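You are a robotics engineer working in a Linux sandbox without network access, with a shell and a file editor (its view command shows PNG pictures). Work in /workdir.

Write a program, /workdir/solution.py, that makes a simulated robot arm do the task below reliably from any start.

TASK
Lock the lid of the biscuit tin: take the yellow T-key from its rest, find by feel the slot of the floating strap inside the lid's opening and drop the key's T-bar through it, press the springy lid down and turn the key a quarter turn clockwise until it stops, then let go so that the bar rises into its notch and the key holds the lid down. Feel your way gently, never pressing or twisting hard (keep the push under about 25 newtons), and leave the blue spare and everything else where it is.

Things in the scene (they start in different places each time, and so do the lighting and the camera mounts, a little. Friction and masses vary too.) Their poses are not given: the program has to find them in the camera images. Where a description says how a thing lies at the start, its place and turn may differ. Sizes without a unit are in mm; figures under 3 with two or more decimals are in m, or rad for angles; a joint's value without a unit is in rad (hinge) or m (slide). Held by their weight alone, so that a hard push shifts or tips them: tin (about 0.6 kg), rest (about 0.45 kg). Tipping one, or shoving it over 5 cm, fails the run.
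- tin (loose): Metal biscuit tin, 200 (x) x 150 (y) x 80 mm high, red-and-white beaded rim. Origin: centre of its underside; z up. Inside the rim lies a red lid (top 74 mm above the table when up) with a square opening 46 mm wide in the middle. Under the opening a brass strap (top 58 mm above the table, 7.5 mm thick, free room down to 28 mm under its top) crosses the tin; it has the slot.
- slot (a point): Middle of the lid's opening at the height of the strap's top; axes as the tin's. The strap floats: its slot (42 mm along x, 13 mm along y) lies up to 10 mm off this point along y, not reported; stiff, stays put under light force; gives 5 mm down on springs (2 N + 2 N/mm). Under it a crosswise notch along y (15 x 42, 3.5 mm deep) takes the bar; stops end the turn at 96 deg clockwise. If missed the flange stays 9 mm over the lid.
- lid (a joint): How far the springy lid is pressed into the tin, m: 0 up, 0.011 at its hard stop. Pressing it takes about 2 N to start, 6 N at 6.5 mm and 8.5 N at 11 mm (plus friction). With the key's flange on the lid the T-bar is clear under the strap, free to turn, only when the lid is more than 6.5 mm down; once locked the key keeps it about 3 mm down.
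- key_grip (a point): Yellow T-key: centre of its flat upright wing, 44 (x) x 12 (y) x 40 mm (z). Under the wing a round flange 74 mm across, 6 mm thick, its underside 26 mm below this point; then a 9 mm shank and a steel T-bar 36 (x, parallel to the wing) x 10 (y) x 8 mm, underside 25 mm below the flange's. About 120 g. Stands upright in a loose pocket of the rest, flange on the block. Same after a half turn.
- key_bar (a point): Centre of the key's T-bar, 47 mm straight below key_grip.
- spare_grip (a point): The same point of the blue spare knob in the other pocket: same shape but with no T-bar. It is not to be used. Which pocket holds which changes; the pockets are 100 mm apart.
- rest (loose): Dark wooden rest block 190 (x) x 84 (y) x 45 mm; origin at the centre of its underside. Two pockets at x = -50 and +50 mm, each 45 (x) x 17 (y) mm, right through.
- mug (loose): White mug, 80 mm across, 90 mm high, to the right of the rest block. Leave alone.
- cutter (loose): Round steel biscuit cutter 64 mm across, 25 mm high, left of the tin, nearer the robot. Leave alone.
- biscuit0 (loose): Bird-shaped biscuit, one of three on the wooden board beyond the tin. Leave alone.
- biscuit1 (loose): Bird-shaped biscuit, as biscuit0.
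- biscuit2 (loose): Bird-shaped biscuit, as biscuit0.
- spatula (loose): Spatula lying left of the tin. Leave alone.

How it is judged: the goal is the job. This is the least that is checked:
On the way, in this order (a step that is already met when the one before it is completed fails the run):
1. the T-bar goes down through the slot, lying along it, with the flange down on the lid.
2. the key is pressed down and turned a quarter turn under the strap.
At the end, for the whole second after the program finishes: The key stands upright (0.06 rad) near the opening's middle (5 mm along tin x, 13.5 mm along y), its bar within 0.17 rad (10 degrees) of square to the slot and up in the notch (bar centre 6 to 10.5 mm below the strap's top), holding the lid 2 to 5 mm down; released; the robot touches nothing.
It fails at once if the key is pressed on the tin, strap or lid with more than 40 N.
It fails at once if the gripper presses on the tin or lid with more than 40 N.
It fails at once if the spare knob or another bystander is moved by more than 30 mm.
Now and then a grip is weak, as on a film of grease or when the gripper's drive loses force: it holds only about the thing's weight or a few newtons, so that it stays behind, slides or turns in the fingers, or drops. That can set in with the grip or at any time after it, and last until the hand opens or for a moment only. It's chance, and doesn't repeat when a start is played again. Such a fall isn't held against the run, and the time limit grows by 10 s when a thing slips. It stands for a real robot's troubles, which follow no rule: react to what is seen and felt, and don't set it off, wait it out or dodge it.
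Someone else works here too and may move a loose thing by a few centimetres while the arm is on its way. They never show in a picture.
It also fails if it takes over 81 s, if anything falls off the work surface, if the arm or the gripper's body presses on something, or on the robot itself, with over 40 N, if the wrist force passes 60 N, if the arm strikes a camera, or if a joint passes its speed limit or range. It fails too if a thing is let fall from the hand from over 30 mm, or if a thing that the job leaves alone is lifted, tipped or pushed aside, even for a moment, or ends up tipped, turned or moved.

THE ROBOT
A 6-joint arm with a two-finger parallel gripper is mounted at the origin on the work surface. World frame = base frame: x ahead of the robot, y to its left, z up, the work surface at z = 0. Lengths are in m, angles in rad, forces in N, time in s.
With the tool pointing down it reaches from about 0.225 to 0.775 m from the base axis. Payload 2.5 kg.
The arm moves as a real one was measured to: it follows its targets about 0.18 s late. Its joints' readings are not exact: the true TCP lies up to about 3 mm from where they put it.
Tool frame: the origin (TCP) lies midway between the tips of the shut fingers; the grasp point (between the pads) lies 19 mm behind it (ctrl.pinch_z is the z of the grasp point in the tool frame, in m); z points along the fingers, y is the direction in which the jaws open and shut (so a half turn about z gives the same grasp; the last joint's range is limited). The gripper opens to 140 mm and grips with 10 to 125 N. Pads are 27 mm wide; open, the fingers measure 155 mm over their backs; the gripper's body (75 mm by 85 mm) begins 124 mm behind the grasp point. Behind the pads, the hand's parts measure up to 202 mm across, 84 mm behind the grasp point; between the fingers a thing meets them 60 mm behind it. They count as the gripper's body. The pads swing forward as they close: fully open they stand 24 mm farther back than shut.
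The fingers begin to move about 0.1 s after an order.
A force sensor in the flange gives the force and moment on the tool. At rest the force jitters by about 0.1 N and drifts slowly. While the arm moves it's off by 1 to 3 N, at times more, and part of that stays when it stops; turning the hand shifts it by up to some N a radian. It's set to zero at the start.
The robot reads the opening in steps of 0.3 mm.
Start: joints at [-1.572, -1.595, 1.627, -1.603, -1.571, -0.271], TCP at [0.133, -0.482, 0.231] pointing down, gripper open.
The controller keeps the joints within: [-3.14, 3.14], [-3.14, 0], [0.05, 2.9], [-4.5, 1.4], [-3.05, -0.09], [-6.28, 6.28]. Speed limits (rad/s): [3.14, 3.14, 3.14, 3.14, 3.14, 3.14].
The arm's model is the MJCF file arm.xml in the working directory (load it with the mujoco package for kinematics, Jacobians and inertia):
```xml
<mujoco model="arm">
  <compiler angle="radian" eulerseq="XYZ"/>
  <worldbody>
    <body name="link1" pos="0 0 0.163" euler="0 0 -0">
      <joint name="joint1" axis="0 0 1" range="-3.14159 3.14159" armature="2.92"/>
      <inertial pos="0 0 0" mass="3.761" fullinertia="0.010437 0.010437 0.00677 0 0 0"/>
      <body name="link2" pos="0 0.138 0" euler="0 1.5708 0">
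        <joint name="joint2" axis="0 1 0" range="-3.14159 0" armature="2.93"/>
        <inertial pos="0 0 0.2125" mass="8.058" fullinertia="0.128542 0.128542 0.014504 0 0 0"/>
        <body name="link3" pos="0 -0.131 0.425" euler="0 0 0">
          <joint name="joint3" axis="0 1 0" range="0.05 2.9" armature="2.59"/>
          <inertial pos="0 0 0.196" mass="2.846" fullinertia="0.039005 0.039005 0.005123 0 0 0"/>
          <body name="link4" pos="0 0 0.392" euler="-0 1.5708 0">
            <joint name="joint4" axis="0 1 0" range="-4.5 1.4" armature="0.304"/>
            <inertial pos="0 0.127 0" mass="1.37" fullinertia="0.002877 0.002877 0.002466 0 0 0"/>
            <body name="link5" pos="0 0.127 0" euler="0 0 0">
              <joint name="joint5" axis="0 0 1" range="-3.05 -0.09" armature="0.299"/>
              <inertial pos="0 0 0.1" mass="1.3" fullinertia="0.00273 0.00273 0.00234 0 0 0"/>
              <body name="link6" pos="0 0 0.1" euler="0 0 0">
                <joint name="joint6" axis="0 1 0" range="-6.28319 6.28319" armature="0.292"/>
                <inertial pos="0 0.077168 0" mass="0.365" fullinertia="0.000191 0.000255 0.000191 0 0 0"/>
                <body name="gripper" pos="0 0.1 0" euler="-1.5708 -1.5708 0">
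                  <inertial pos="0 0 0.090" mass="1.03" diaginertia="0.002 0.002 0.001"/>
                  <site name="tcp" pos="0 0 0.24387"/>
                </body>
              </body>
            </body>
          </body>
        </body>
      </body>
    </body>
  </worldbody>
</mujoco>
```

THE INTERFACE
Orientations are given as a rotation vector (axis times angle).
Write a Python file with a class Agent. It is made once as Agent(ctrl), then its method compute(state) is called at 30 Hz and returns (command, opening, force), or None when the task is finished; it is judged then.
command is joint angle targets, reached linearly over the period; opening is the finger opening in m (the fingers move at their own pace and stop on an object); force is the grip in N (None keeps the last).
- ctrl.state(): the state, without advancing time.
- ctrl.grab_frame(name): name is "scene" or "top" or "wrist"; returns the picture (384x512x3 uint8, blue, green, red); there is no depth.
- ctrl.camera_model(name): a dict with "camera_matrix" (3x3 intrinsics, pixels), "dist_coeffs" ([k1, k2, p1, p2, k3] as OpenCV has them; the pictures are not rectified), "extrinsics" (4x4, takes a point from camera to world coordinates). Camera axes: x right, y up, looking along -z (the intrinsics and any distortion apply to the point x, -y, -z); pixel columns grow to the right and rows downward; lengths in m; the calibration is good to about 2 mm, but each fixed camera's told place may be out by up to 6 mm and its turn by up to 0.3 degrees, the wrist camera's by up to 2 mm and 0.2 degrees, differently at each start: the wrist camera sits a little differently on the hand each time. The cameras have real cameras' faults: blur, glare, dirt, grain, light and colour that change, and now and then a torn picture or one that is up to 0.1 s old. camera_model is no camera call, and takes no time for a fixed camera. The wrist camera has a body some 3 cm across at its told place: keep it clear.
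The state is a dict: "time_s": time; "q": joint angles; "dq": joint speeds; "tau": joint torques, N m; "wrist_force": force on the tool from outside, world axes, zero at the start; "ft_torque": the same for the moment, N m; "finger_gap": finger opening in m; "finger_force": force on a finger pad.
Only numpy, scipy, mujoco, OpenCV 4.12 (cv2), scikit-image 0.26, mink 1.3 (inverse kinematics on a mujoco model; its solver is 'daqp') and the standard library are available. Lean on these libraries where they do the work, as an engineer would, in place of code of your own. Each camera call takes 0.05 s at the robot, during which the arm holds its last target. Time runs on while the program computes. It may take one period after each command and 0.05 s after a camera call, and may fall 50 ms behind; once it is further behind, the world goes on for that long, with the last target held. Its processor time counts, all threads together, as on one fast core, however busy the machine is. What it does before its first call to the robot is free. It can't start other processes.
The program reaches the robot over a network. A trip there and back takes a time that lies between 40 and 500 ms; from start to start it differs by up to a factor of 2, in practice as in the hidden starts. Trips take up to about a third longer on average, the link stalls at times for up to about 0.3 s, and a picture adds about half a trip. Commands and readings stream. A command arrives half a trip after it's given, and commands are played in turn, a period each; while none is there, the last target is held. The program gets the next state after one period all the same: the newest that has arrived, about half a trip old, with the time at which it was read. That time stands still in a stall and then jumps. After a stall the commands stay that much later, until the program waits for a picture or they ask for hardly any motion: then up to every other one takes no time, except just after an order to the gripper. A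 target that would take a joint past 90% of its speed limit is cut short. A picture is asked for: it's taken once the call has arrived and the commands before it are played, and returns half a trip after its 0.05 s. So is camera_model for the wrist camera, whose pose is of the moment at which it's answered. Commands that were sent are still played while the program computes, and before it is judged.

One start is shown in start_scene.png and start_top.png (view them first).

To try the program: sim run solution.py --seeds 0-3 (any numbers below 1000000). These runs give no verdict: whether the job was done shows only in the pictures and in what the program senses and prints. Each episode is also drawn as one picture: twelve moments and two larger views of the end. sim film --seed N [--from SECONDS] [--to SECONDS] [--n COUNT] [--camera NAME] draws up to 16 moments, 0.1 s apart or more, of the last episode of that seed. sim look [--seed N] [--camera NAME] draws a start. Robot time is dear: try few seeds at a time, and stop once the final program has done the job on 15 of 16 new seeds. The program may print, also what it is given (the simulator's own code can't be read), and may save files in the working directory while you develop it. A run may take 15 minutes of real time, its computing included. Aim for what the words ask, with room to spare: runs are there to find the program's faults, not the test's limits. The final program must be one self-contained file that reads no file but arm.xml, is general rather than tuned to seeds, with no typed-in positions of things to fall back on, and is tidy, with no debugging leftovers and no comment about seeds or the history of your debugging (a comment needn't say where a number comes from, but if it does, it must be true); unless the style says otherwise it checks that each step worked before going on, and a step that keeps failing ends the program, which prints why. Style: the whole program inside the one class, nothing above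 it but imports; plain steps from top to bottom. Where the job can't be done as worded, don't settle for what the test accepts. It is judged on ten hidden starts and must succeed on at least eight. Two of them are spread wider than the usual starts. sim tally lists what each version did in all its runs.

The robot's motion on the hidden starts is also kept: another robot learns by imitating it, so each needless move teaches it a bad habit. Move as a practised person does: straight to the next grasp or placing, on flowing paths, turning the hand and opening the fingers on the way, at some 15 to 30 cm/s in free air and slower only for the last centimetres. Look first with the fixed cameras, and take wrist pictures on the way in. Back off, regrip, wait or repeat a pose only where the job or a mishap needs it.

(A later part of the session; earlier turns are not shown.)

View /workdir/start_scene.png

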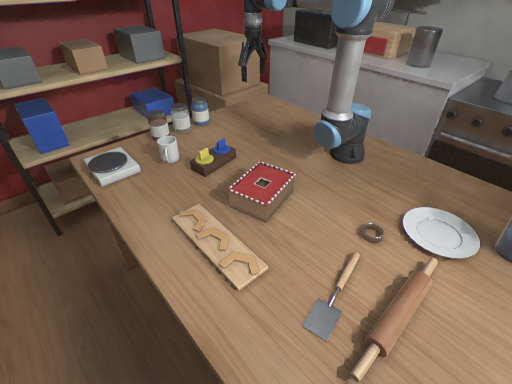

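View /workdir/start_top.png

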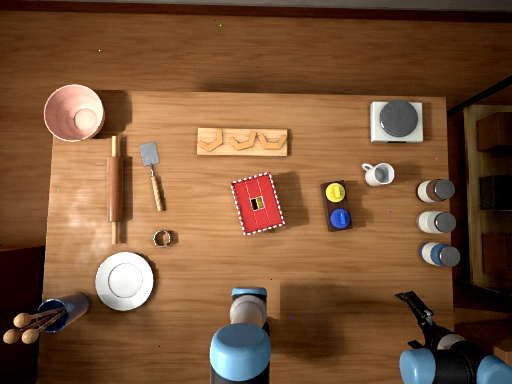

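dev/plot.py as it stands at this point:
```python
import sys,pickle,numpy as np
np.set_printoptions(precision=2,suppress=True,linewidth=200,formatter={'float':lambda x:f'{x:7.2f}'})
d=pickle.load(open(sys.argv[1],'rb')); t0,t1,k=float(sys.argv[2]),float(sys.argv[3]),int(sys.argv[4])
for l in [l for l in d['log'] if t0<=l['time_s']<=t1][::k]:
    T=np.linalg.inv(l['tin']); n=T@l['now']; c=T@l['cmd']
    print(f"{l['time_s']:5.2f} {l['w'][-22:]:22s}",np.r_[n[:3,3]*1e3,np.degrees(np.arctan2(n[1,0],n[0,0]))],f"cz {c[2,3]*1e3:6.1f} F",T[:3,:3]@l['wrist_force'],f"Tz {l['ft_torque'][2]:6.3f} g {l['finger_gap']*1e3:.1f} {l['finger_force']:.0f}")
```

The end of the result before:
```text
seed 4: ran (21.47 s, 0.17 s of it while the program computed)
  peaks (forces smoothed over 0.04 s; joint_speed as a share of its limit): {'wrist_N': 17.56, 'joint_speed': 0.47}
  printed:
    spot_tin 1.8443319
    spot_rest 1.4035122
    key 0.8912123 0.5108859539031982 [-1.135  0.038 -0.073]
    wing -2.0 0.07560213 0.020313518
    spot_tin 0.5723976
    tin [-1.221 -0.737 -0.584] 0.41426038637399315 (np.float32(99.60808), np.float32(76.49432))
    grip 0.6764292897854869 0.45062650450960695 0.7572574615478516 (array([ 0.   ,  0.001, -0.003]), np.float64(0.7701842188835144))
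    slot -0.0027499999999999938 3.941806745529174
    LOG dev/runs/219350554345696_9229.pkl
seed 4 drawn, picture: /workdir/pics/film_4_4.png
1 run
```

```bash
cd /workdir; python3 dev/plot.py dev/runs/219350554345696_9229.pkl 6.5 22 3
```

View /workdir/pics/film_4_4.png

```text
 6.55 insert/move            [ -57.44   -3.63  121.91   -0.41] cz  122.0 F [   2.92   -0.83   -0.87] Tz  0.012 g 10.4 50
 6.65 insert/move            [ -57.39   -3.61  121.91   -0.41] cz  121.9 F [   2.72   -0.60   -0.48] Tz  0.008 g 10.4 50
 6.75 insert/move            [ -55.81   -3.56  121.92   -0.40] cz  121.5 F [   1.69   -0.19   -0.93] Tz  0.005 g 10.4 50
 6.85 insert/move            [ -49.75   -3.42  121.96   -0.35] cz  120.0 F [   1.10    0.22   -1.38] Tz  0.024 g 10.4 50
 6.95 insert/move            [ -38.81   -3.22  121.75   -0.27] cz  114.4 F [   1.96    1.07    0.07] Tz  0.004 g 10.4 50
 7.05 insert/move            [ -25.35   -3.02  120.74   -0.18] cz  103.7 F [   2.12    0.31   -0.20] Tz  0.007 g 10.4 50
 7.15 insert/creep           [ -12.14   -2.84  116.88   -0.09] cz  100.4 F [   3.72   -0.71   -0.39] Tz  0.034 g 10.4 50
 7.25 insert/creep           [  -4.68   -2.84  109.41   -0.05] cz   98.1 F [   2.85    0.12   -1.46] Tz  0.005 g 10.4 50
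 7.35 insert/creep           [  -1.77   -2.84  103.77   -0.02] cz   95.7 F [   2.77    0.13   -1.01] Tz  0.014 g 10.4 50
 7.45 insert/creep           [  -0.67   -2.81  100.14   -0.01] cz   93.3 F [   2.08   -0.24   -1.01] Tz  0.007 g 10.4 50
 7.55 insert/creep           [  -0.28   -2.78   97.37   -0.00] cz   90.9 F [   2.43    0.10   -0.45] Tz  0.013 g 10.4 50
 7.65 insert/creep           [  -0.15   -2.76   94.87   -0.00] cz   88.6 F [   2.17    0.52   -0.79] Tz  0.027 g 10.4 50
 7.75 insert/creep           [  -0.10   -2.77   92.44    0.00] cz   86.7 F [   2.69    0.29   -1.08] Tz  0.012 g 10.4 50
 7.85 insert/creep           [  -0.07   -2.77   90.07   -0.00] cz   85.7 F [   2.91    0.39   -0.63] Tz  0.016 g 10.4 50
 7.95 insert/creep           [  -0.11   -2.78   87.96   -0.00] cz   84.7 F [   2.00    1.09   -0.99] Tz  0.020 g 10.4 50
 8.05 insert/creep           [  -0.10   -2.76   86.48    0.00] cz   83.7 F [   2.80    0.42   -0.90] Tz  0.016 g 10.4 50
 8.15 insert/creep           [  -0.08   -2.77   85.33    0.00] cz   82.7 F [   2.45   -0.10   -0.72] Tz  0.019 g 10.4 50
 8.25 insert/creep           [  -0.08   -2.77   84.26    0.00] cz   81.7 F [   2.64    0.58   -0.47] Tz  0.017 g 10.4 50
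 8.35 insert/creep           [  -0.07   -2.77   83.25    0.00] cz   80.7 F [   2.14    0.40   -0.85] Tz  0.016 g 10.4 50
 8.45 insert/creep           [  -0.08   -2.76   82.24    0.00] cz   79.7 F [   2.10    0.36   -0.86] Tz  0.016 g 10.4 50
 8.55 insert/creep           [  -0.08   -2.77   81.24   -0.00] cz   78.7 F [   2.39    0.15   -1.06] Tz  0.019 g 10.4 50
 8.65 insert/creep           [  -0.09   -2.77   80.22    0.00] cz   77.7 F [   2.85   -0.07   -0.88] Tz  0.009 g 10.4 50
 8.75 insert/creep           [  -0.08   -2.77   79.24   -0.00] cz   76.7 F [   2.48    0.11   -1.16] Tz  0.015 g 10.4 50
 8.85 insert/creep           [  -0.08   -2.76   78.23    0.00] cz   75.7 F [   2.25   -0.13   -0.85] Tz  0.021 g 10.4 50
 8.95 insert/creep           [  -0.08   -2.78   77.23   -0.00] cz   74.7 F [   2.67   -0.02   -0.31] Tz  0.024 g 10.4 50
 9.05 insert/creep           [  -0.07   -2.78   76.24   -0.00] cz   73.7 F [   1.86   -0.13   -0.41] Tz  0.009 g 10.4 50
 9.15 insert/creep           [  -0.05   -2.78   75.27   -0.00] cz   72.7 F [   1.89    0.12    1.98] Tz  0.024 g 10.4 51
 9.25 insert/creep           [   0.03   -2.74   74.40    0.00] cz   71.7 F [   2.00   -0.26    2.29] Tz  0.006 g 10.4 51
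 9.35 insert/creep           [   0.06   -2.74   73.46    0.00] cz   70.7 F [   1.30   -0.57    3.11] Tz  0.021 g 10.4 51
 9.45 insert/creep           [   0.08   -2.74   72.49   -0.00] cz   69.7 F [   1.72   -0.44    3.59] Tz  0.017 g 10.4 51
 9.55 insert/creep           [   0.11   -2.72   71.55   -0.00] cz   68.7 F [   1.80   -0.25    4.29] Tz  0.021 g 10.4 51
 9.65 insert/creep           [   0.12   -2.70   70.59    0.00] cz   67.7 F [   1.72   -0.60    4.71] Tz  0.018 g 10.4 51
 9.75 insert/creep           [   0.15   -2.71   69.62   -0.00] cz   66.7 F [   1.34   -0.36    5.15] Tz  0.023 g 10.4 51
 9.85 insert/creep           [   0.16   -2.70   68.66    0.00] cz   65.9 F [   1.33   -0.96    5.38] Tz  0.016 g 10.4 51
 9.95 insert/creep           [   0.19   -2.70   67.69   -0.00] cz   65.7 F [   1.11   -1.00    5.82] Tz  0.012 g 10.4 51
10.05 insert/creep           [   0.18   -2.70   66.89    0.00] cz   65.5 F [   0.04   -0.73    6.35] Tz  0.010 g 10.4 51
10.15 insert/creep           [   0.19   -2.69   66.43    0.00] cz   65.3 F [   0.20   -0.70    6.60] Tz  0.018 g 10.4 51
10.25 insert/creep           [   0.19   -2.68   66.15    0.00] cz   65.1 F [   0.27   -0.44    6.91] Tz  0.021 g 10.4 51
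10.35 insert/creep           [   0.19   -2.67   65.91    0.00] cz   64.9 F [   0.63   -0.35    6.78] Tz  0.015 g 10.4 51
10.45 insert/creep           [   0.24   -2.68   65.75    0.00] cz   64.7 F [   0.16   -0.81    7.08] Tz  0.015 g 10.4 51
10.55 insert/creep           [   0.23   -2.69   65.54    0.00] cz   64.5 F [   0.32   -0.63    7.58] Tz  0.001 g 10.4 51
10.65 insert/creep           [   0.22   -2.67   65.34    0.00] cz   64.4 F [   0.08   -0.80    7.33] Tz  0.015 g 10.4 51
10.75 insert/creep           [   0.24   -2.69   65.15    0.00] cz   64.2 F [   0.02   -0.50    7.25] Tz  0.002 g 10.4 51
10.85 insert/creep           [   0.24   -2.68   64.96    0.00] cz   64.0 F [  -0.22   -0.35    7.50] Tz  0.020 g 10.4 51
10.95 insert/creep           [   0.24   -2.68   64.78    0.00] cz   63.8 F [  -0.05   -0.47    7.98] Tz  0.019 g 10.4 51
11.05 insert/creep           [   0.24   -2.69   64.57    0.00] cz   63.6 F [  -0.23   -0.48    8.08] Tz -0.002 g 10.4 51
11.15 insert/creep           [   0.23   -2.67   64.39    0.00] cz   63.4 F [  -0.18   -0.65    8.02] Tz  0.016 g 10.4 51
11.25 insert/creep           [   0.34   -2.65   64.33    0.00] cz   63.2 F [  -0.57   -0.56   10.92] Tz  0.042 g 10.4 52
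11.35 insert/wait            [   0.41   -2.62   64.28    0.01] cz   64.3 F [  -1.31   -1.09   13.05] Tz  0.005 g 10.4 52
11.45 insert/wait            [   0.52   -2.60   64.29    0.00] cz   64.3 F [  -1.34   -0.54   13.38] Tz  0.003 g 10.4 52
11.55 insert/wait            [   0.51   -2.58   64.43    0.01] cz   64.3 F [   0.36   -0.36    8.00] Tz  0.033 g 10.4 51
11.65 insert/creep           [   0.53   -2.58   64.60    0.01] cz   64.5 F [   0.00   -0.71    7.65] Tz  0.034 g 10.4 51
11.75 insert/creep           [   0.60   -2.57   64.73    0.01] cz   64.9 F [   0.12   -0.43    7.69] Tz  0.014 g 10.4 51
11.85 insert/wait            [   0.55   -2.57   64.91    0.01] cz   65.2 F [   0.58   -0.27    7.87] Tz  0.006 g 10.4 51
11.95 insert/wait            [   0.51   -2.61   65.23    0.00] cz   65.2 F [   1.17   -0.02    7.35] Tz  0.014 g 10.4 51
12.05 insert/wait            [   0.47   -2.61   65.55    0.00] cz   65.2 F [   1.92   -0.00    7.18] Tz -0.002 g 10.4 51
12.15 lock/move              [   0.52   -2.61   65.71    0.00] cz   65.2 F [   2.52    0.15    6.74] Tz  0.022 g 10.4 51
12.25 lock/move              [   0.50   -2.61   65.76    0.00] cz   65.2 F [   2.71    0.88    6.40] Tz  0.034 g 10.4 51
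12.35 lock/move              [   0.50   -2.61   65.78   -0.45] cz   65.2 F [   2.77    0.48    7.31] Tz  0.062 g 10.4 51
12.45 lock/move              [   0.48   -2.60   65.79   -2.99] cz   65.2 F [   2.34   -0.29    6.41] Tz  0.081 g 10.4 51
12.55 lock/move              [   0.47   -2.60   65.77   -8.45] cz   65.2 F [   2.63   -0.25    6.33] Tz  0.059 g 10.4 51
12.65 lock/move              [   0.47   -2.63   65.77  -15.79] cz   65.2 F [   2.41    0.64    7.00] Tz  0.079 g 10.4 51
12.75 lock/move              [   0.50   -2.61   65.79  -23.93] cz   65.2 F [  -0.02   -0.56    7.25] Tz  0.060 g 10.4 51
12.85 lock/move              [   0.51   -2.62   65.79  -32.36] cz   65.2 F [   0.46   -0.28    6.62] Tz  0.068 g 10.4 51
12.95 lock/move              [   0.50   -2.66   65.79  -40.90] cz   65.2 F [   0.35   -1.13    6.77] Tz  0.056 g 10.4 51
13.05 lock/move              [   0.49   -2.75   65.77  -49.48] cz   65.2 F [  -0.74   -0.68    7.83] Tz  0.067 g 10.4 51
13.15 lock/move              [   0.46   -2.79   65.75  -58.07] cz   65.2 F [  -0.50   -1.45    6.10] Tz  0.058 g 10.4 51
13.25 lock/move              [   0.44   -2.84   65.74  -66.63] cz   65.2 F [  -1.49   -0.44    6.70] Tz  0.051 g 10.4 51
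13.35 lock/settle/wait       [   0.42   -2.86   65.73  -74.24] cz   65.2 F [  -3.51   -1.01    7.62] Tz  0.057 g 10.4 51
13.45 lock/settle/wait       [   0.40   -2.87   65.71  -78.91] cz   65.2 F [  -1.45   -0.60    7.15] Tz  0.055 g 10.4 51
13.55 lock/settle/wait       [   0.39   -2.88   65.71  -80.87] cz   65.2 F [  -1.76   -1.00    6.64] Tz  0.049 g 10.4 51
13.65 lock/creep             [   0.41   -2.89   65.72  -81.91] cz   65.2 F [  -2.00   -0.54    6.77] Tz  0.049 g 10.4 51
13.88 lock/creep             [   0.40   -2.88   65.72  -81.97] cz   65.2 F [  -1.93   -0.45    7.14] Tz  0.039 g 10.4 51
13.98 lock/creep             [   0.41   -2.88   65.73  -82.22] cz   65.2 F [  -2.02   -0.55    7.30] Tz  0.052 g 10.4 51
14.08 lock/creep             [   0.41   -2.87   65.73  -82.80] cz   65.2 F [  -1.63   -0.14    6.95] Tz  0.041 g 10.4 51
14.18 lock/creep             [   0.40   -2.89   65.71  -83.55] cz   65.2 F [  -2.07   -0.75    6.95] Tz  0.048 g 10.4 51
14.28 lock/creep             [   0.39   -2.88   65.71  -84.36] cz   65.2 F [  -2.01   -0.82    6.55] Tz  0.042 g 10.4 51
14.38 lock/creep             [   0.41   -2.88   65.73  -85.19] cz   65.2 F [  -2.29   -0.57    7.17] Tz  0.051 g 10.4 51
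14.48 lock/creep             [   0.41   -2.88   65.73  -86.00] cz   65.2 F [  -1.74   -0.47    7.14] Tz  0.057 g 10.4 51
14.58 lock/creep             [   0.40   -2.89   65.71  -86.84] cz   65.2 F [  -1.87   -0.52    7.44] Tz  0.071 g 10.4 51
14.68 lock/creep             [   0.41   -2.89   65.71  -87.68] cz   65.2 F [  -2.17   -0.23    6.77] Tz  0.057 g 10.4 51
14.78 lock/creep             [   0.40   -2.89   65.72  -88.53] cz   65.2 F [  -1.86   -1.02    6.73] Tz  0.056 g 10.4 51
14.88 lock/creep             [   0.42   -2.89   65.73  -89.38] cz   65.2 F [  -1.89   -0.19    6.50] Tz  0.058 g 10.4 51
14.98 lock/creep             [   0.40   -2.88   65.72  -90.23] cz   65.2 F [  -1.82   -0.59    6.75] Tz  0.053 g 10.4 51
15.08 lock/creep             [   0.39   -2.89   65.71  -91.08] cz   65.2 F [  -1.96   -1.13    6.71] Tz  0.037 g 10.4 51
15.18 lock/creep             [   0.41   -2.90   65.72  -91.93] cz   65.2 F [  -2.26   -1.03    6.45] Tz  0.078 g 10.4 51
15.28 lock/creep             [   0.40   -2.89   65.70  -92.78] cz   65.2 F [  -1.76   -0.70    6.89] Tz  0.053 g 10.4 51
15.38 lock/creep             [   0.40   -2.90   65.71  -93.63] cz   65.2 F [  -1.93   -0.16    7.22] Tz  0.056 g 10.4 51
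15.48 lock/creep             [   0.41   -2.90   65.72  -94.48] cz   65.2 F [  -2.61   -0.72    6.96] Tz  0.076 g 10.4 51
15.58 lock/creep             [   0.35   -2.89   65.69  -95.33] cz   65.2 F [  -2.88   -0.29    7.22] Tz  0.087 g 10.4 51
15.68 lock/creep             [   0.25   -2.85   65.68  -96.18] cz   65.2 F [  -3.36   -0.21    7.69] Tz  0.108 g 10.4 51
15.78 lock/creep             [   0.24   -2.76   65.67  -97.03] cz   65.2 F [  -3.15    0.58    7.20] Tz  0.158 g 10.4 51
15.88 lock/creep             [   0.39   -2.68   65.70  -97.87] cz   65.2 F [  -1.07    0.96    6.26] Tz  0.184 g 10.4 51
15.98 lock/creep             [   0.43   -2.64   65.71  -98.72] cz   65.2 F [  -1.30    1.71    5.23] Tz  0.203 g 10.4 51
16.08 lock/wait              [   0.45   -2.64   65.72  -99.57] cz   65.2 F [  -1.43    1.73    5.72] Tz  0.204 g 10.4 51
16.18 lock/wait              [   0.44   -2.65   65.70 -100.34] cz   65.2 F [  -1.89    1.91    5.55] Tz  0.196 g 10.4 51
16.28 lock/wait              [   0.44   -2.64   65.72 -100.74] cz   65.2 F [  -1.46    1.69    5.30] Tz  0.194 g 10.4 51
16.38 lock/creep             [   0.43   -2.64   65.70 -100.90] cz   65.2 F [  -1.35    1.51    5.29] Tz  0.196 g 10.4 51
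16.48 lock/creep             [   0.43   -2.64   65.71 -100.81] cz   65.2 F [  -2.00    1.38    6.10] Tz  0.097 g 10.4 51
16.58 lock/creep             [   0.44   -2.70   65.73  -99.96] cz   65.2 F [  -0.90    0.55    5.86] Tz -0.033 g 10.4 51
16.68 lock/creep             [   0.51   -2.73   65.77  -98.63] cz   65.2 F [  -0.50    1.08    7.02] Tz -0.059 g 10.4 51
16.78 lock/creep             [   0.55   -2.72   65.80  -97.09] cz   65.2 F [  -0.82    0.80    6.93] Tz -0.056 g 10.4 51
16.88 lock/creep             [   0.55   -2.73   65.80  -95.48] cz   65.2 F [  -1.61    1.21    6.75] Tz -0.051 g 10.4 51
16.98 lock/creep             [   0.55   -2.71   65.80  -93.85] cz   65.4 F [  -1.06    0.68    7.28] Tz -0.070 g 10.4 51
17.08 lock/creep             [   0.56   -2.71   65.81  -92.20] cz   65.9 F [  -0.91    1.45    6.83] Tz -0.057 g 10.4 51
17.18 lock/creep             [   0.54   -2.71   65.90  -90.92] cz   66.3 F [  -1.29    1.13    6.65] Tz -0.055 g 10.4 51
17.28 lock/creep             [   0.50   -2.72   66.19  -90.35] cz   66.8 F [  -1.01    1.11    6.74] Tz -0.055 g 10.4 51
17.38 lock/creep             [   0.49   -2.71   66.59  -90.13] cz   67.3 F [  -1.08    1.20    6.36] Tz -0.063 g 10.4 51
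17.48 lock/creep             [   0.49   -2.72   67.05  -90.05] cz   67.8 F [  -0.50    1.11    5.76] Tz -0.052 g 10.4 51
17.58 lock/creep             [   0.48   -2.73   67.51  -90.02] cz   68.3 F [  -0.68    1.63    5.36] Tz -0.047 g 10.4 51
17.68 lock/creep             [   0.49   -2.71   68.01  -90.01] cz   68.8 F [  -0.18    1.64    5.17] Tz -0.049 g 10.4 51
17.78 lock/creep             [   0.47   -2.72   68.45  -90.01] cz   69.3 F [  -0.17    1.42    4.68] Tz -0.027 g 10.4 51
17.88 lock/creep             [   0.49   -2.73   68.95  -90.01] cz   69.8 F [  -0.44    1.54    4.43] Tz -0.039 g 10.4 51
17.98 lock/creep             [   0.47   -2.71   69.41  -90.00] cz   70.3 F [   0.12    1.47    4.13] Tz -0.037 g 10.4 51
18.08 lock/creep             [   0.47   -2.72   69.88  -90.00] cz   70.7 F [   0.30    1.42    3.99] Tz -0.030 g 10.4 51
18.18 lock/creep             [   0.47   -2.72   70.37  -90.01] cz   71.2 F [   0.16    0.88    3.78] Tz -0.047 g 10.4 51
18.28 lock/creep             [   0.47   -2.73   70.84  -90.00] cz   71.7 F [   0.54    1.37    2.67] Tz -0.011 g 10.4 51
18.38 lock/creep             [   0.44   -2.73   71.30  -90.00] cz   72.2 F [   0.62    1.20    2.81] Tz -0.013 g 10.4 51
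18.48 lock/creep             [   0.43   -2.73   71.76  -90.00] cz   72.7 F [   0.44    1.42    2.39] Tz -0.012 g 10.4 51
18.58 lock/wait              [   0.40   -2.74   72.23  -90.01] cz   72.7 F [   0.30    1.11    2.49] Tz -0.009 g 10.4 51
18.68 lock/wait              [   0.26   -2.76   72.51  -90.00] cz   72.7 F [   0.30    1.37   -1.56] Tz -0.022 g 10.4 50
18.78 lock/wait              [   0.10   -2.76   72.55  -90.00] cz   72.7 F [   0.13    1.40   -2.57] Tz -0.012 g 10.4 50
18.88 let_go/wait            [   0.02   -2.76   72.55  -90.00] cz   72.7 F [  -0.15    1.59   -2.63] Tz -0.005 g 10.4 50
18.98 let_go/wait            [   0.01   -2.78   72.57  -90.00] cz   72.7 F [   0.30    1.32   -5.69] Tz -0.001 g 11.4 26
19.08 let_go/move            [  -0.01   -2.76   72.65  -90.00] cz   73.5 F [  -0.57    1.18   -0.05] Tz  0.009 g 34.7 0
19.18 let_go/move            [  -0.01   -2.75   72.68  -90.00] cz   80.5 F [  -1.25    1.54   -0.36] Tz  0.001 g 45.1 0
19.28 let_go/move            [  -0.10   -2.77   73.36  -90.00] cz   94.5 F [  -0.86    1.23   -1.06] Tz  0.004 g 45.1 0
19.38 let_go/move            [  -0.18   -2.81   77.61  -90.00] cz  115.1 F [  -1.00    1.38   -0.77] Tz -0.001 g 45.1 0
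19.48 let_go/move            [  -0.13   -2.78   87.59  -90.00] cz  132.2 F [  -1.07    1.38   -1.51] Tz  0.008 g 45.1 0
19.58 let_go/move            [   0.14   -2.72  103.43  -90.00] cz  141.7 F [  -1.13    0.78   -0.12] Tz -0.004 g 45.1 0
19.68 let_go/settle/wait     [   0.43   -2.65  120.41  -90.00] cz  142.7 F [  -0.37    1.09    1.06] Tz -0.010 g 45.1 0
19.78 let_go/settle/wait     [   0.48   -2.63  133.10  -90.00] cz  142.7 F [  -1.82    1.92    0.27] Tz -0.003 g 45.1 0
19.88 let_go/settle/wait     [   0.33   -2.67  139.31  -90.00] cz  142.7 F [  -0.46    1.38    0.65] Tz  0.013 g 45.1 0
19.98 let_go/settle/wait     [   0.13   -2.71  141.52  -90.00] cz  142.7 F [  -0.82    2.02   -0.28] Tz  0.000 g 45.1 0
```

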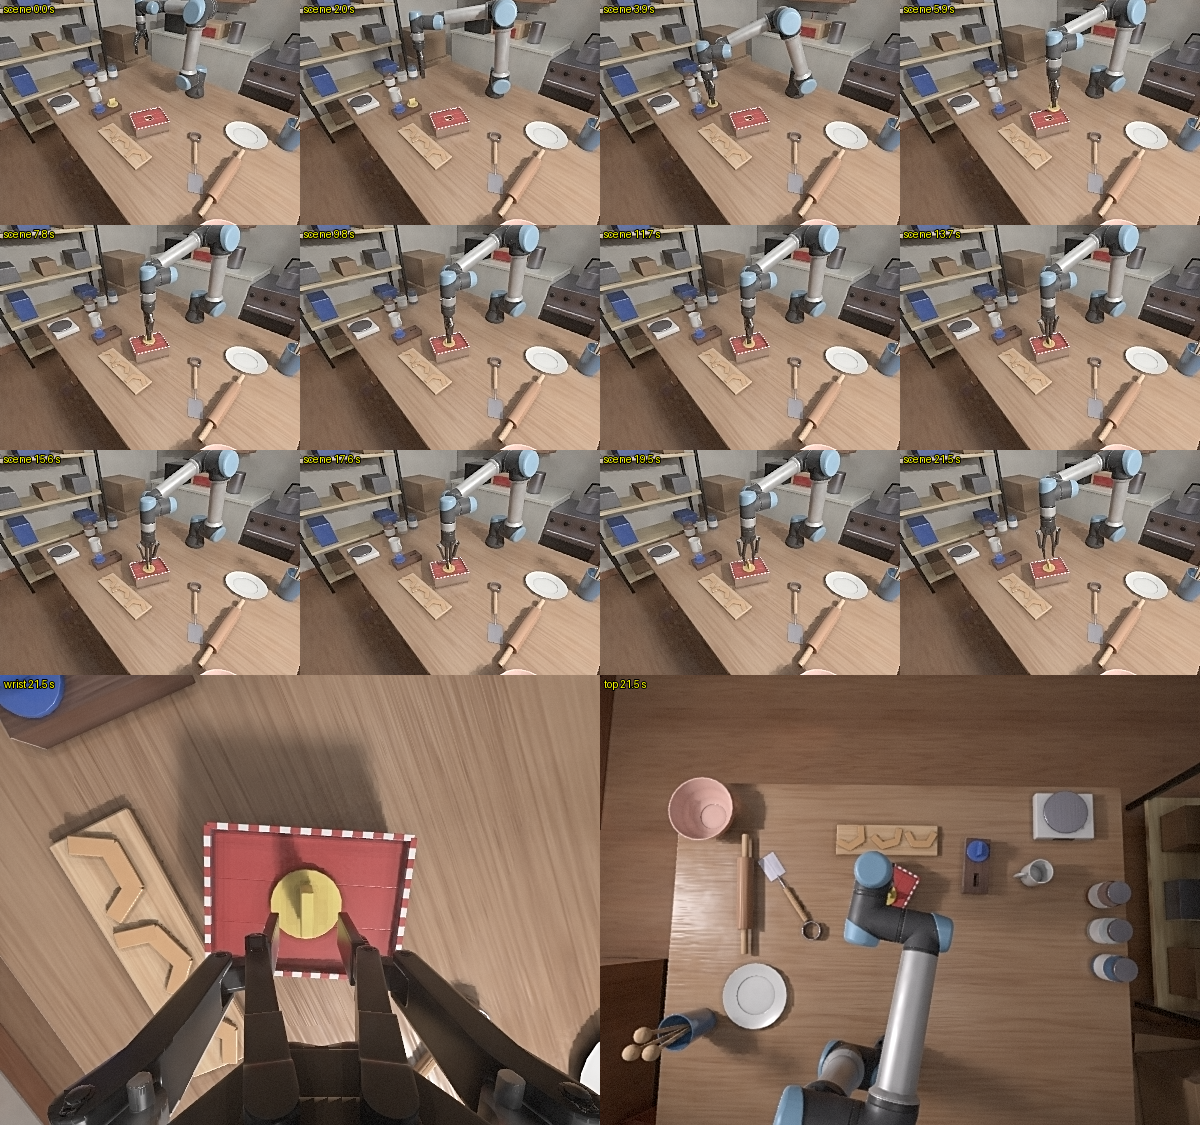

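```bash
cd /workdir; python3 dev/plot.py dev/runs/219350554345696_9229.pkl 2.2 6.5 2 | cut -c1-140; cat > /tmp/drop.py <<'E'
import mujoco,numpy as np,collections
m=mujoco.MjModel.from_xml_string('''<mujoco><option timestep="0.002" cone="elliptic" impratio="10"/><default><geom friction="0.5 0.005 0.0001" solref="0.006 1"/></default><worldbody><geom type="plane" size="1 1 1"/>
<body><freejoint/><geom type="cylinder" size=".037 .003" pos="0 0 .003" mass=".045"/><geom type="box" size=".022 .006 .02" pos="0 0 .026" mass=".04"/>
<geom type="cylinder" size=".0045 .0085" pos="0 0 -.0085" mass=".01"/><geom type="box" size=".018 .005 .004" pos="0 0 -.021" mass=".025"/></body></worldbody></mujoco>''')
d=mujoco.MjData(m); r=np.random.default_rng(0)
for h in(0.045,0.09):
  for v in(0,.1,.2,.3):
    c=collections.Counter()
    for i in range(30):
        mujoco.mj_resetData(m,d); d.qpos[2]=h; a=r.normal(0,.4); d.qvel[:2]=v*np.sin(a),v*np.cos(a); d.qvel[3:]=r.normal(0,.3,3)
        mujoco.mj_step(m,d,1500); R=d.xmat[1].reshape(3,3); c[int(round(np.degrees(np.arccos(R[2,2]))/5)*5)]+=1
    print(h,v,dict(c))
E
python3 /tmp/drop.py
```

```text
 2.21 take/move              [ 108.30 -320.43  160.36   10.34] cz  131.1 F [   1.56   -0.05    1.71] Tz  0.022 g 45.1 0
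 2.27 take/move              [ 119.98 -306.47  154.06   13.02] cz  122.6 F [   1.98    0.18   -0.22] Tz  0.022 g 45.1 0
 2.34 take/move              [ 130.72 -293.48  146.90   15.50] cz  115.1 F [   3.33    0.68    0.24] Tz  0.017 g 45.1 0
 2.41 take/move              [ 139.83 -282.32  139.07   17.61] cz  110.4 F [   3.27    0.64   -0.67] Tz  0.027 g 45.1 0
 2.48 take/settle/wait       [ 146.77 -273.66  130.94   19.23] cz  110.0 F [   4.07    0.72    0.62] Tz  0.015 g 45.1 0
 2.54 take/settle/wait       [ 151.30 -267.82  123.19   20.32] cz  110.0 F [   3.05    0.59    0.01] Tz  0.031 g 45.1 0
 2.61 take/settle/wait       [ 153.83 -264.42  117.16   20.95] cz  110.0 F [   3.35    0.64    0.18] Tz  0.032 g 45.1 0
 2.67 take/settle/wait       [ 155.17 -262.66  113.57   21.28] cz  110.0 F [   3.51    0.59    0.32] Tz  0.022 g 45.1 0
 2.74 take/settle/wait       [ 155.92 -261.79  111.71   21.45] cz  110.0 F [   2.41    0.83    0.09] Tz  0.027 g 45.1 0
 2.81 take/settle/wait       [ 156.32 -261.38  110.84   21.53] cz  110.0 F [   3.20    0.69    0.32] Tz  0.025 g 45.1 0
 3.01 take/move              [ 156.67 -261.03  110.08   21.60] cz  109.5 F [   3.10    0.72    0.32] Tz  0.043 g 45.1 0
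 3.08 take/move              [ 156.69 -261.00  110.03   21.61] cz  107.9 F [   3.40    0.71    0.53] Tz  0.021 g 45.1 0
 3.14 take/move              [ 156.97 -260.92  109.99   21.59] cz  103.8 F [   2.71    0.41    0.71] Tz  0.015 g 45.1 0
 3.21 take/move              [ 158.27 -260.54  109.68   21.47] cz   95.8 F [   3.25    0.82    0.74] Tz  0.033 g 45.1 0
 3.27 take/move              [ 161.40 -259.62  108.64   21.21] cz   86.2 F [   3.02    0.64    0.95] Tz  0.028 g 45.1 0
 3.34 take/move              [ 166.20 -258.23  106.03   20.82] cz   76.3 F [   3.91    0.19    1.43] Tz  0.041 g 45.1 0
 3.41 take/move              [ 171.15 -256.77  100.90   20.43] cz   66.3 F [   4.26    0.81    1.34] Tz  0.017 g 45.1 0
 3.48 take/move              [ 174.97 -255.54   93.55   20.11] cz   56.3 F [   3.92    0.59    0.25] Tz  0.015 g 45.1 0
 3.54 take/move              [ 177.48 -254.72   84.86   19.90] cz   48.8 F [   3.46    0.89    0.45] Tz  0.025 g 45.1 0
 3.61 take/move              [ 179.03 -254.24   75.56   19.77] cz   45.0 F [   3.06    2.37    0.72] Tz  0.029 g 45.1 0
 3.67 take/wait              [ 179.85 -253.97   66.11   19.70] cz   45.0 F [   2.53    0.16   -0.79] Tz  0.011 g 45.1 0
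 3.74 take/wait              [ 180.17 -253.79   57.77   19.66] cz   45.0 F [   3.45    0.61   -0.26] Tz  0.024 g 45.1 0
 3.81 take/wait              [ 180.20 -253.71   51.66   19.63] cz   45.0 F [   3.22   -0.13   -0.41] Tz  0.024 g 44.2 0
 3.88 take/wait              [ 180.36 -253.68   48.35   19.62] cz   45.0 F [   2.74    0.96   -0.71] Tz  0.019 g 28.9 0
 3.94 take/wait              [ 180.41 -253.70   46.60   19.62] cz   45.0 F [   4.23   -6.08    0.92] Tz  0.031 g 12.3 1
 3.97 carry/move             [ 180.75 -253.68   46.68   19.62] cz   47.3 F [   3.08    1.33    2.66] Tz  0.043 g 10.4 50
 3.97 carry/move             [ 180.75 -253.68   46.68   19.62] cz   52.8 F [   3.08    1.33    2.66] Tz  0.043 g 10.4 50
 3.97 carry/move             [ 180.75 -253.68   46.68   19.62] cz   61.3 F [   3.08    1.33    2.66] Tz  0.043 g 10.4 50
 4.21 carry/move             [ 181.14 -253.74   46.54   19.62] cz   73.0 F [  -1.71    1.34   17.12] Tz  0.021 g 10.4 52
 4.28 carry/move             [ 181.17 -253.76   46.57   19.62] cz   87.8 F [  -1.27    1.37   16.43] Tz  0.028 g 10.4 52
 4.34 carry/move             [ 181.06 -253.73   46.73   19.62] cz  105.6 F [   4.42    0.57    3.50] Tz  0.044 g 10.4 51
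 4.41 carry/move             [ 180.42 -253.62   47.75   19.62] cz  120.9 F [   2.98    0.19   -1.87] Tz  0.035 g 10.4 50
 4.47 carry/move             [ 180.26 -253.61   51.71   19.61] cz  126.3 F [   2.86    0.55   -2.68] Tz  0.014 g 10.4 50
 4.54 carry/move             [ 180.30 -253.60   58.61   19.61] cz  128.4 F [   2.97    1.19   -3.51] Tz  0.029 g 10.4 50
 4.61 carry/move             [ 180.37 -253.63   68.47   19.61] cz  129.2 F [   3.75    0.73   -2.55] Tz  0.016 g 10.4 50
 4.67 carry/move             [ 180.38 -253.49   81.36   19.60] cz  129.5 F [   4.52    0.78   -2.54] Tz  0.031 g 10.4 50
 4.74 carry/move             [ 178.75 -251.58   96.19   19.40] cz  129.4 F [   5.73   -1.18   -0.33] Tz  0.025 g 10.4 50
 4.81 carry/move             [ 173.18 -245.32  109.18   18.88] cz  129.1 F [   5.31   -1.91    1.32] Tz  0.038 g 10.4 50
 4.88 carry/move             [ 163.97 -235.18  118.10   18.12] cz  128.7 F [   4.45    1.39    1.51] Tz  0.034 g 10.4 50
 4.94 carry/move             [ 152.62 -222.75  123.55   17.19] cz  128.2 F [   2.94   -0.63   -0.89] Tz  0.019 g 10.4 50
 5.01 carry/move             [ 140.15 -209.16  126.61   16.18] cz  127.6 F [   2.57    0.02   -1.09] Tz  0.034 g 10.4 50
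 5.08 carry/move             [ 127.12 -195.03  128.22   15.10] cz  126.9 F [   2.06    1.80   -1.22] Tz  0.024 g 10.4 50
 5.14 carry/move             [ 113.83 -180.62  128.95   14.01] cz  126.3 F [   2.89    1.76   -1.21] Tz  0.027 g 10.4 50
 5.21 carry/move             [ 100.39 -166.14  129.09   12.89] cz  125.6 F [   3.93    0.26   -2.26] Tz  0.023 g 10.4 50
 5.28 carry/move             [  86.90 -151.57  128.92   11.77] cz  124.8 F [   3.23   -0.03   -0.75] Tz  0.029 g 10.4 50
 5.34 carry/move             [  73.38 -137.00  128.56   10.65] cz  124.1 F [   2.19   -1.15   -1.39] Tz  0.038 g 10.4 50
 5.41 carry/move             [  59.86 -122.40  128.06    9.52] cz  123.4 F [   2.83   -0.24   -2.09] Tz  0.013 g 10.4 50
 5.47 carry/move             [  46.32 -107.81  127.45    8.39] cz  122.9 F [   3.72   -0.78   -2.67] Tz  0.018 g 10.4 50
 5.54 carry/move             [  32.80  -93.22  126.80    7.27] cz  122.5 F [   2.95   -0.40   -2.94] Tz  0.020 g 10.4 50
 5.61 carry/move             [  19.26  -78.64  126.10    6.14] cz  122.2 F [   3.83    0.48   -0.78] Tz  0.034 g 10.4 50
 5.67 carry/move             [   5.74  -64.07  125.38    5.02] cz  122.0 F [   3.73   -0.34    0.25] Tz  0.033 g 10.4 50
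 5.74 carry/settle/wait      [  -7.51  -49.83  124.65    3.93] cz  122.0 F [   4.60   -0.02    0.10] Tz  0.027 g 10.4 50
 5.81 carry/settle/wait      [ -19.76  -36.76  123.99    2.92] cz  122.0 F [   2.93    0.60    0.34] Tz  0.041 g 10.4 50
 5.88 carry/settle/wait      [ -30.49  -25.41  123.39    2.05] cz  122.0 F [   1.77   -0.55   -1.50] Tz  0.013 g 10.4 50
 5.94 carry/settle/wait      [ -39.34  -16.13  122.87    1.33] cz  122.0 F [   2.19    0.13   -1.60] Tz  0.034 g 10.4 50
 6.01 carry/settle/wait      [ -46.05   -9.16  122.50    0.78] cz  122.0 F [   2.34   -0.14   -1.51] Tz  0.023 g 10.4 50
 6.08 carry/settle/wait      [ -50.29   -4.72  122.32    0.44] cz  122.0 F [   2.25    0.42   -1.15] Tz  0.023 g 10.4 50
 6.14 carry/settle/wait      [ -52.71   -2.35  122.10    0.24] cz  122.0 F [   2.57    0.16   -2.05] Tz  0.033 g 10.4 50
 6.21 carry/settle/wait      [ -53.90   -1.15  122.03    0.12] cz  122.0 F [   2.80    0.49   -1.21] Tz  0.030 g 10.4 50
 6.28 insert/move            [ -57.34   -3.71  121.93   -0.40] cz  122.0 F [   2.56   -0.32   -0.65] Tz  0.006 g 10.4 50
/tmp/drop.py:11: RuntimeWarning: invalid value encountered in arccos
  mujoco.mj_step(m,d,1500); R=d.xmat[1].reshape(3,3); c[int(round(np.degrees(np.arccos(R[2,2]))/5)*5)]+=1
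Traceback (most recent call last):
  File "/tmp/drop.py", line 11, in <module>
    mujoco.mj_step(m,d,1500); R=d.xmat[1].reshape(3,3); c[int(round(np.degrees(np.arccos(R[2,2]))/5)*5)]+=1
                                                              ~~~~~^^^^^^^^^^^^^^^^^^^^^^^^^^^^^^^^^
ValueError: cannot convert float NaN to integer
```

```bash
cd /workdir; sed -i 's/np.arccos(R\[2,2\])/np.arccos(np.clip(R[2,2],-1,1))/' /tmp/drop.py; python3 /tmp/drop.py; python3 - <<'E'
import os
for g in('egl','osmesa'):
    print(g,os.system(f'MUJOCO_GL={g} python3 -c "import mujoco;m=mujoco.MjModel.from_xml_string(\'<mujoco/>\');r=mujoco.Renderer(m);print(1)" 2>&1 | tail -1'))
E
```

```text
0.045 0 {0: 30}
0.045 0.1 {0: 30}
0.045 0.2 {0: 24, 40: 6}
0.045 0.3 {40: 29, 0: 1}
0.09 0 {0: 29, 40: 1}
0.09 0.1 {0: 26, 40: 4}
0.09 0.2 {0: 25, 40: 5}
0.09 0.3 {40: 26, 0: 4}
AttributeError: 'NoneType' object has no attribute 'eglQueryString'
AttributeError: 'NoneType' object has no attribute 'glGetError'
egl 0
osmesa 0
```

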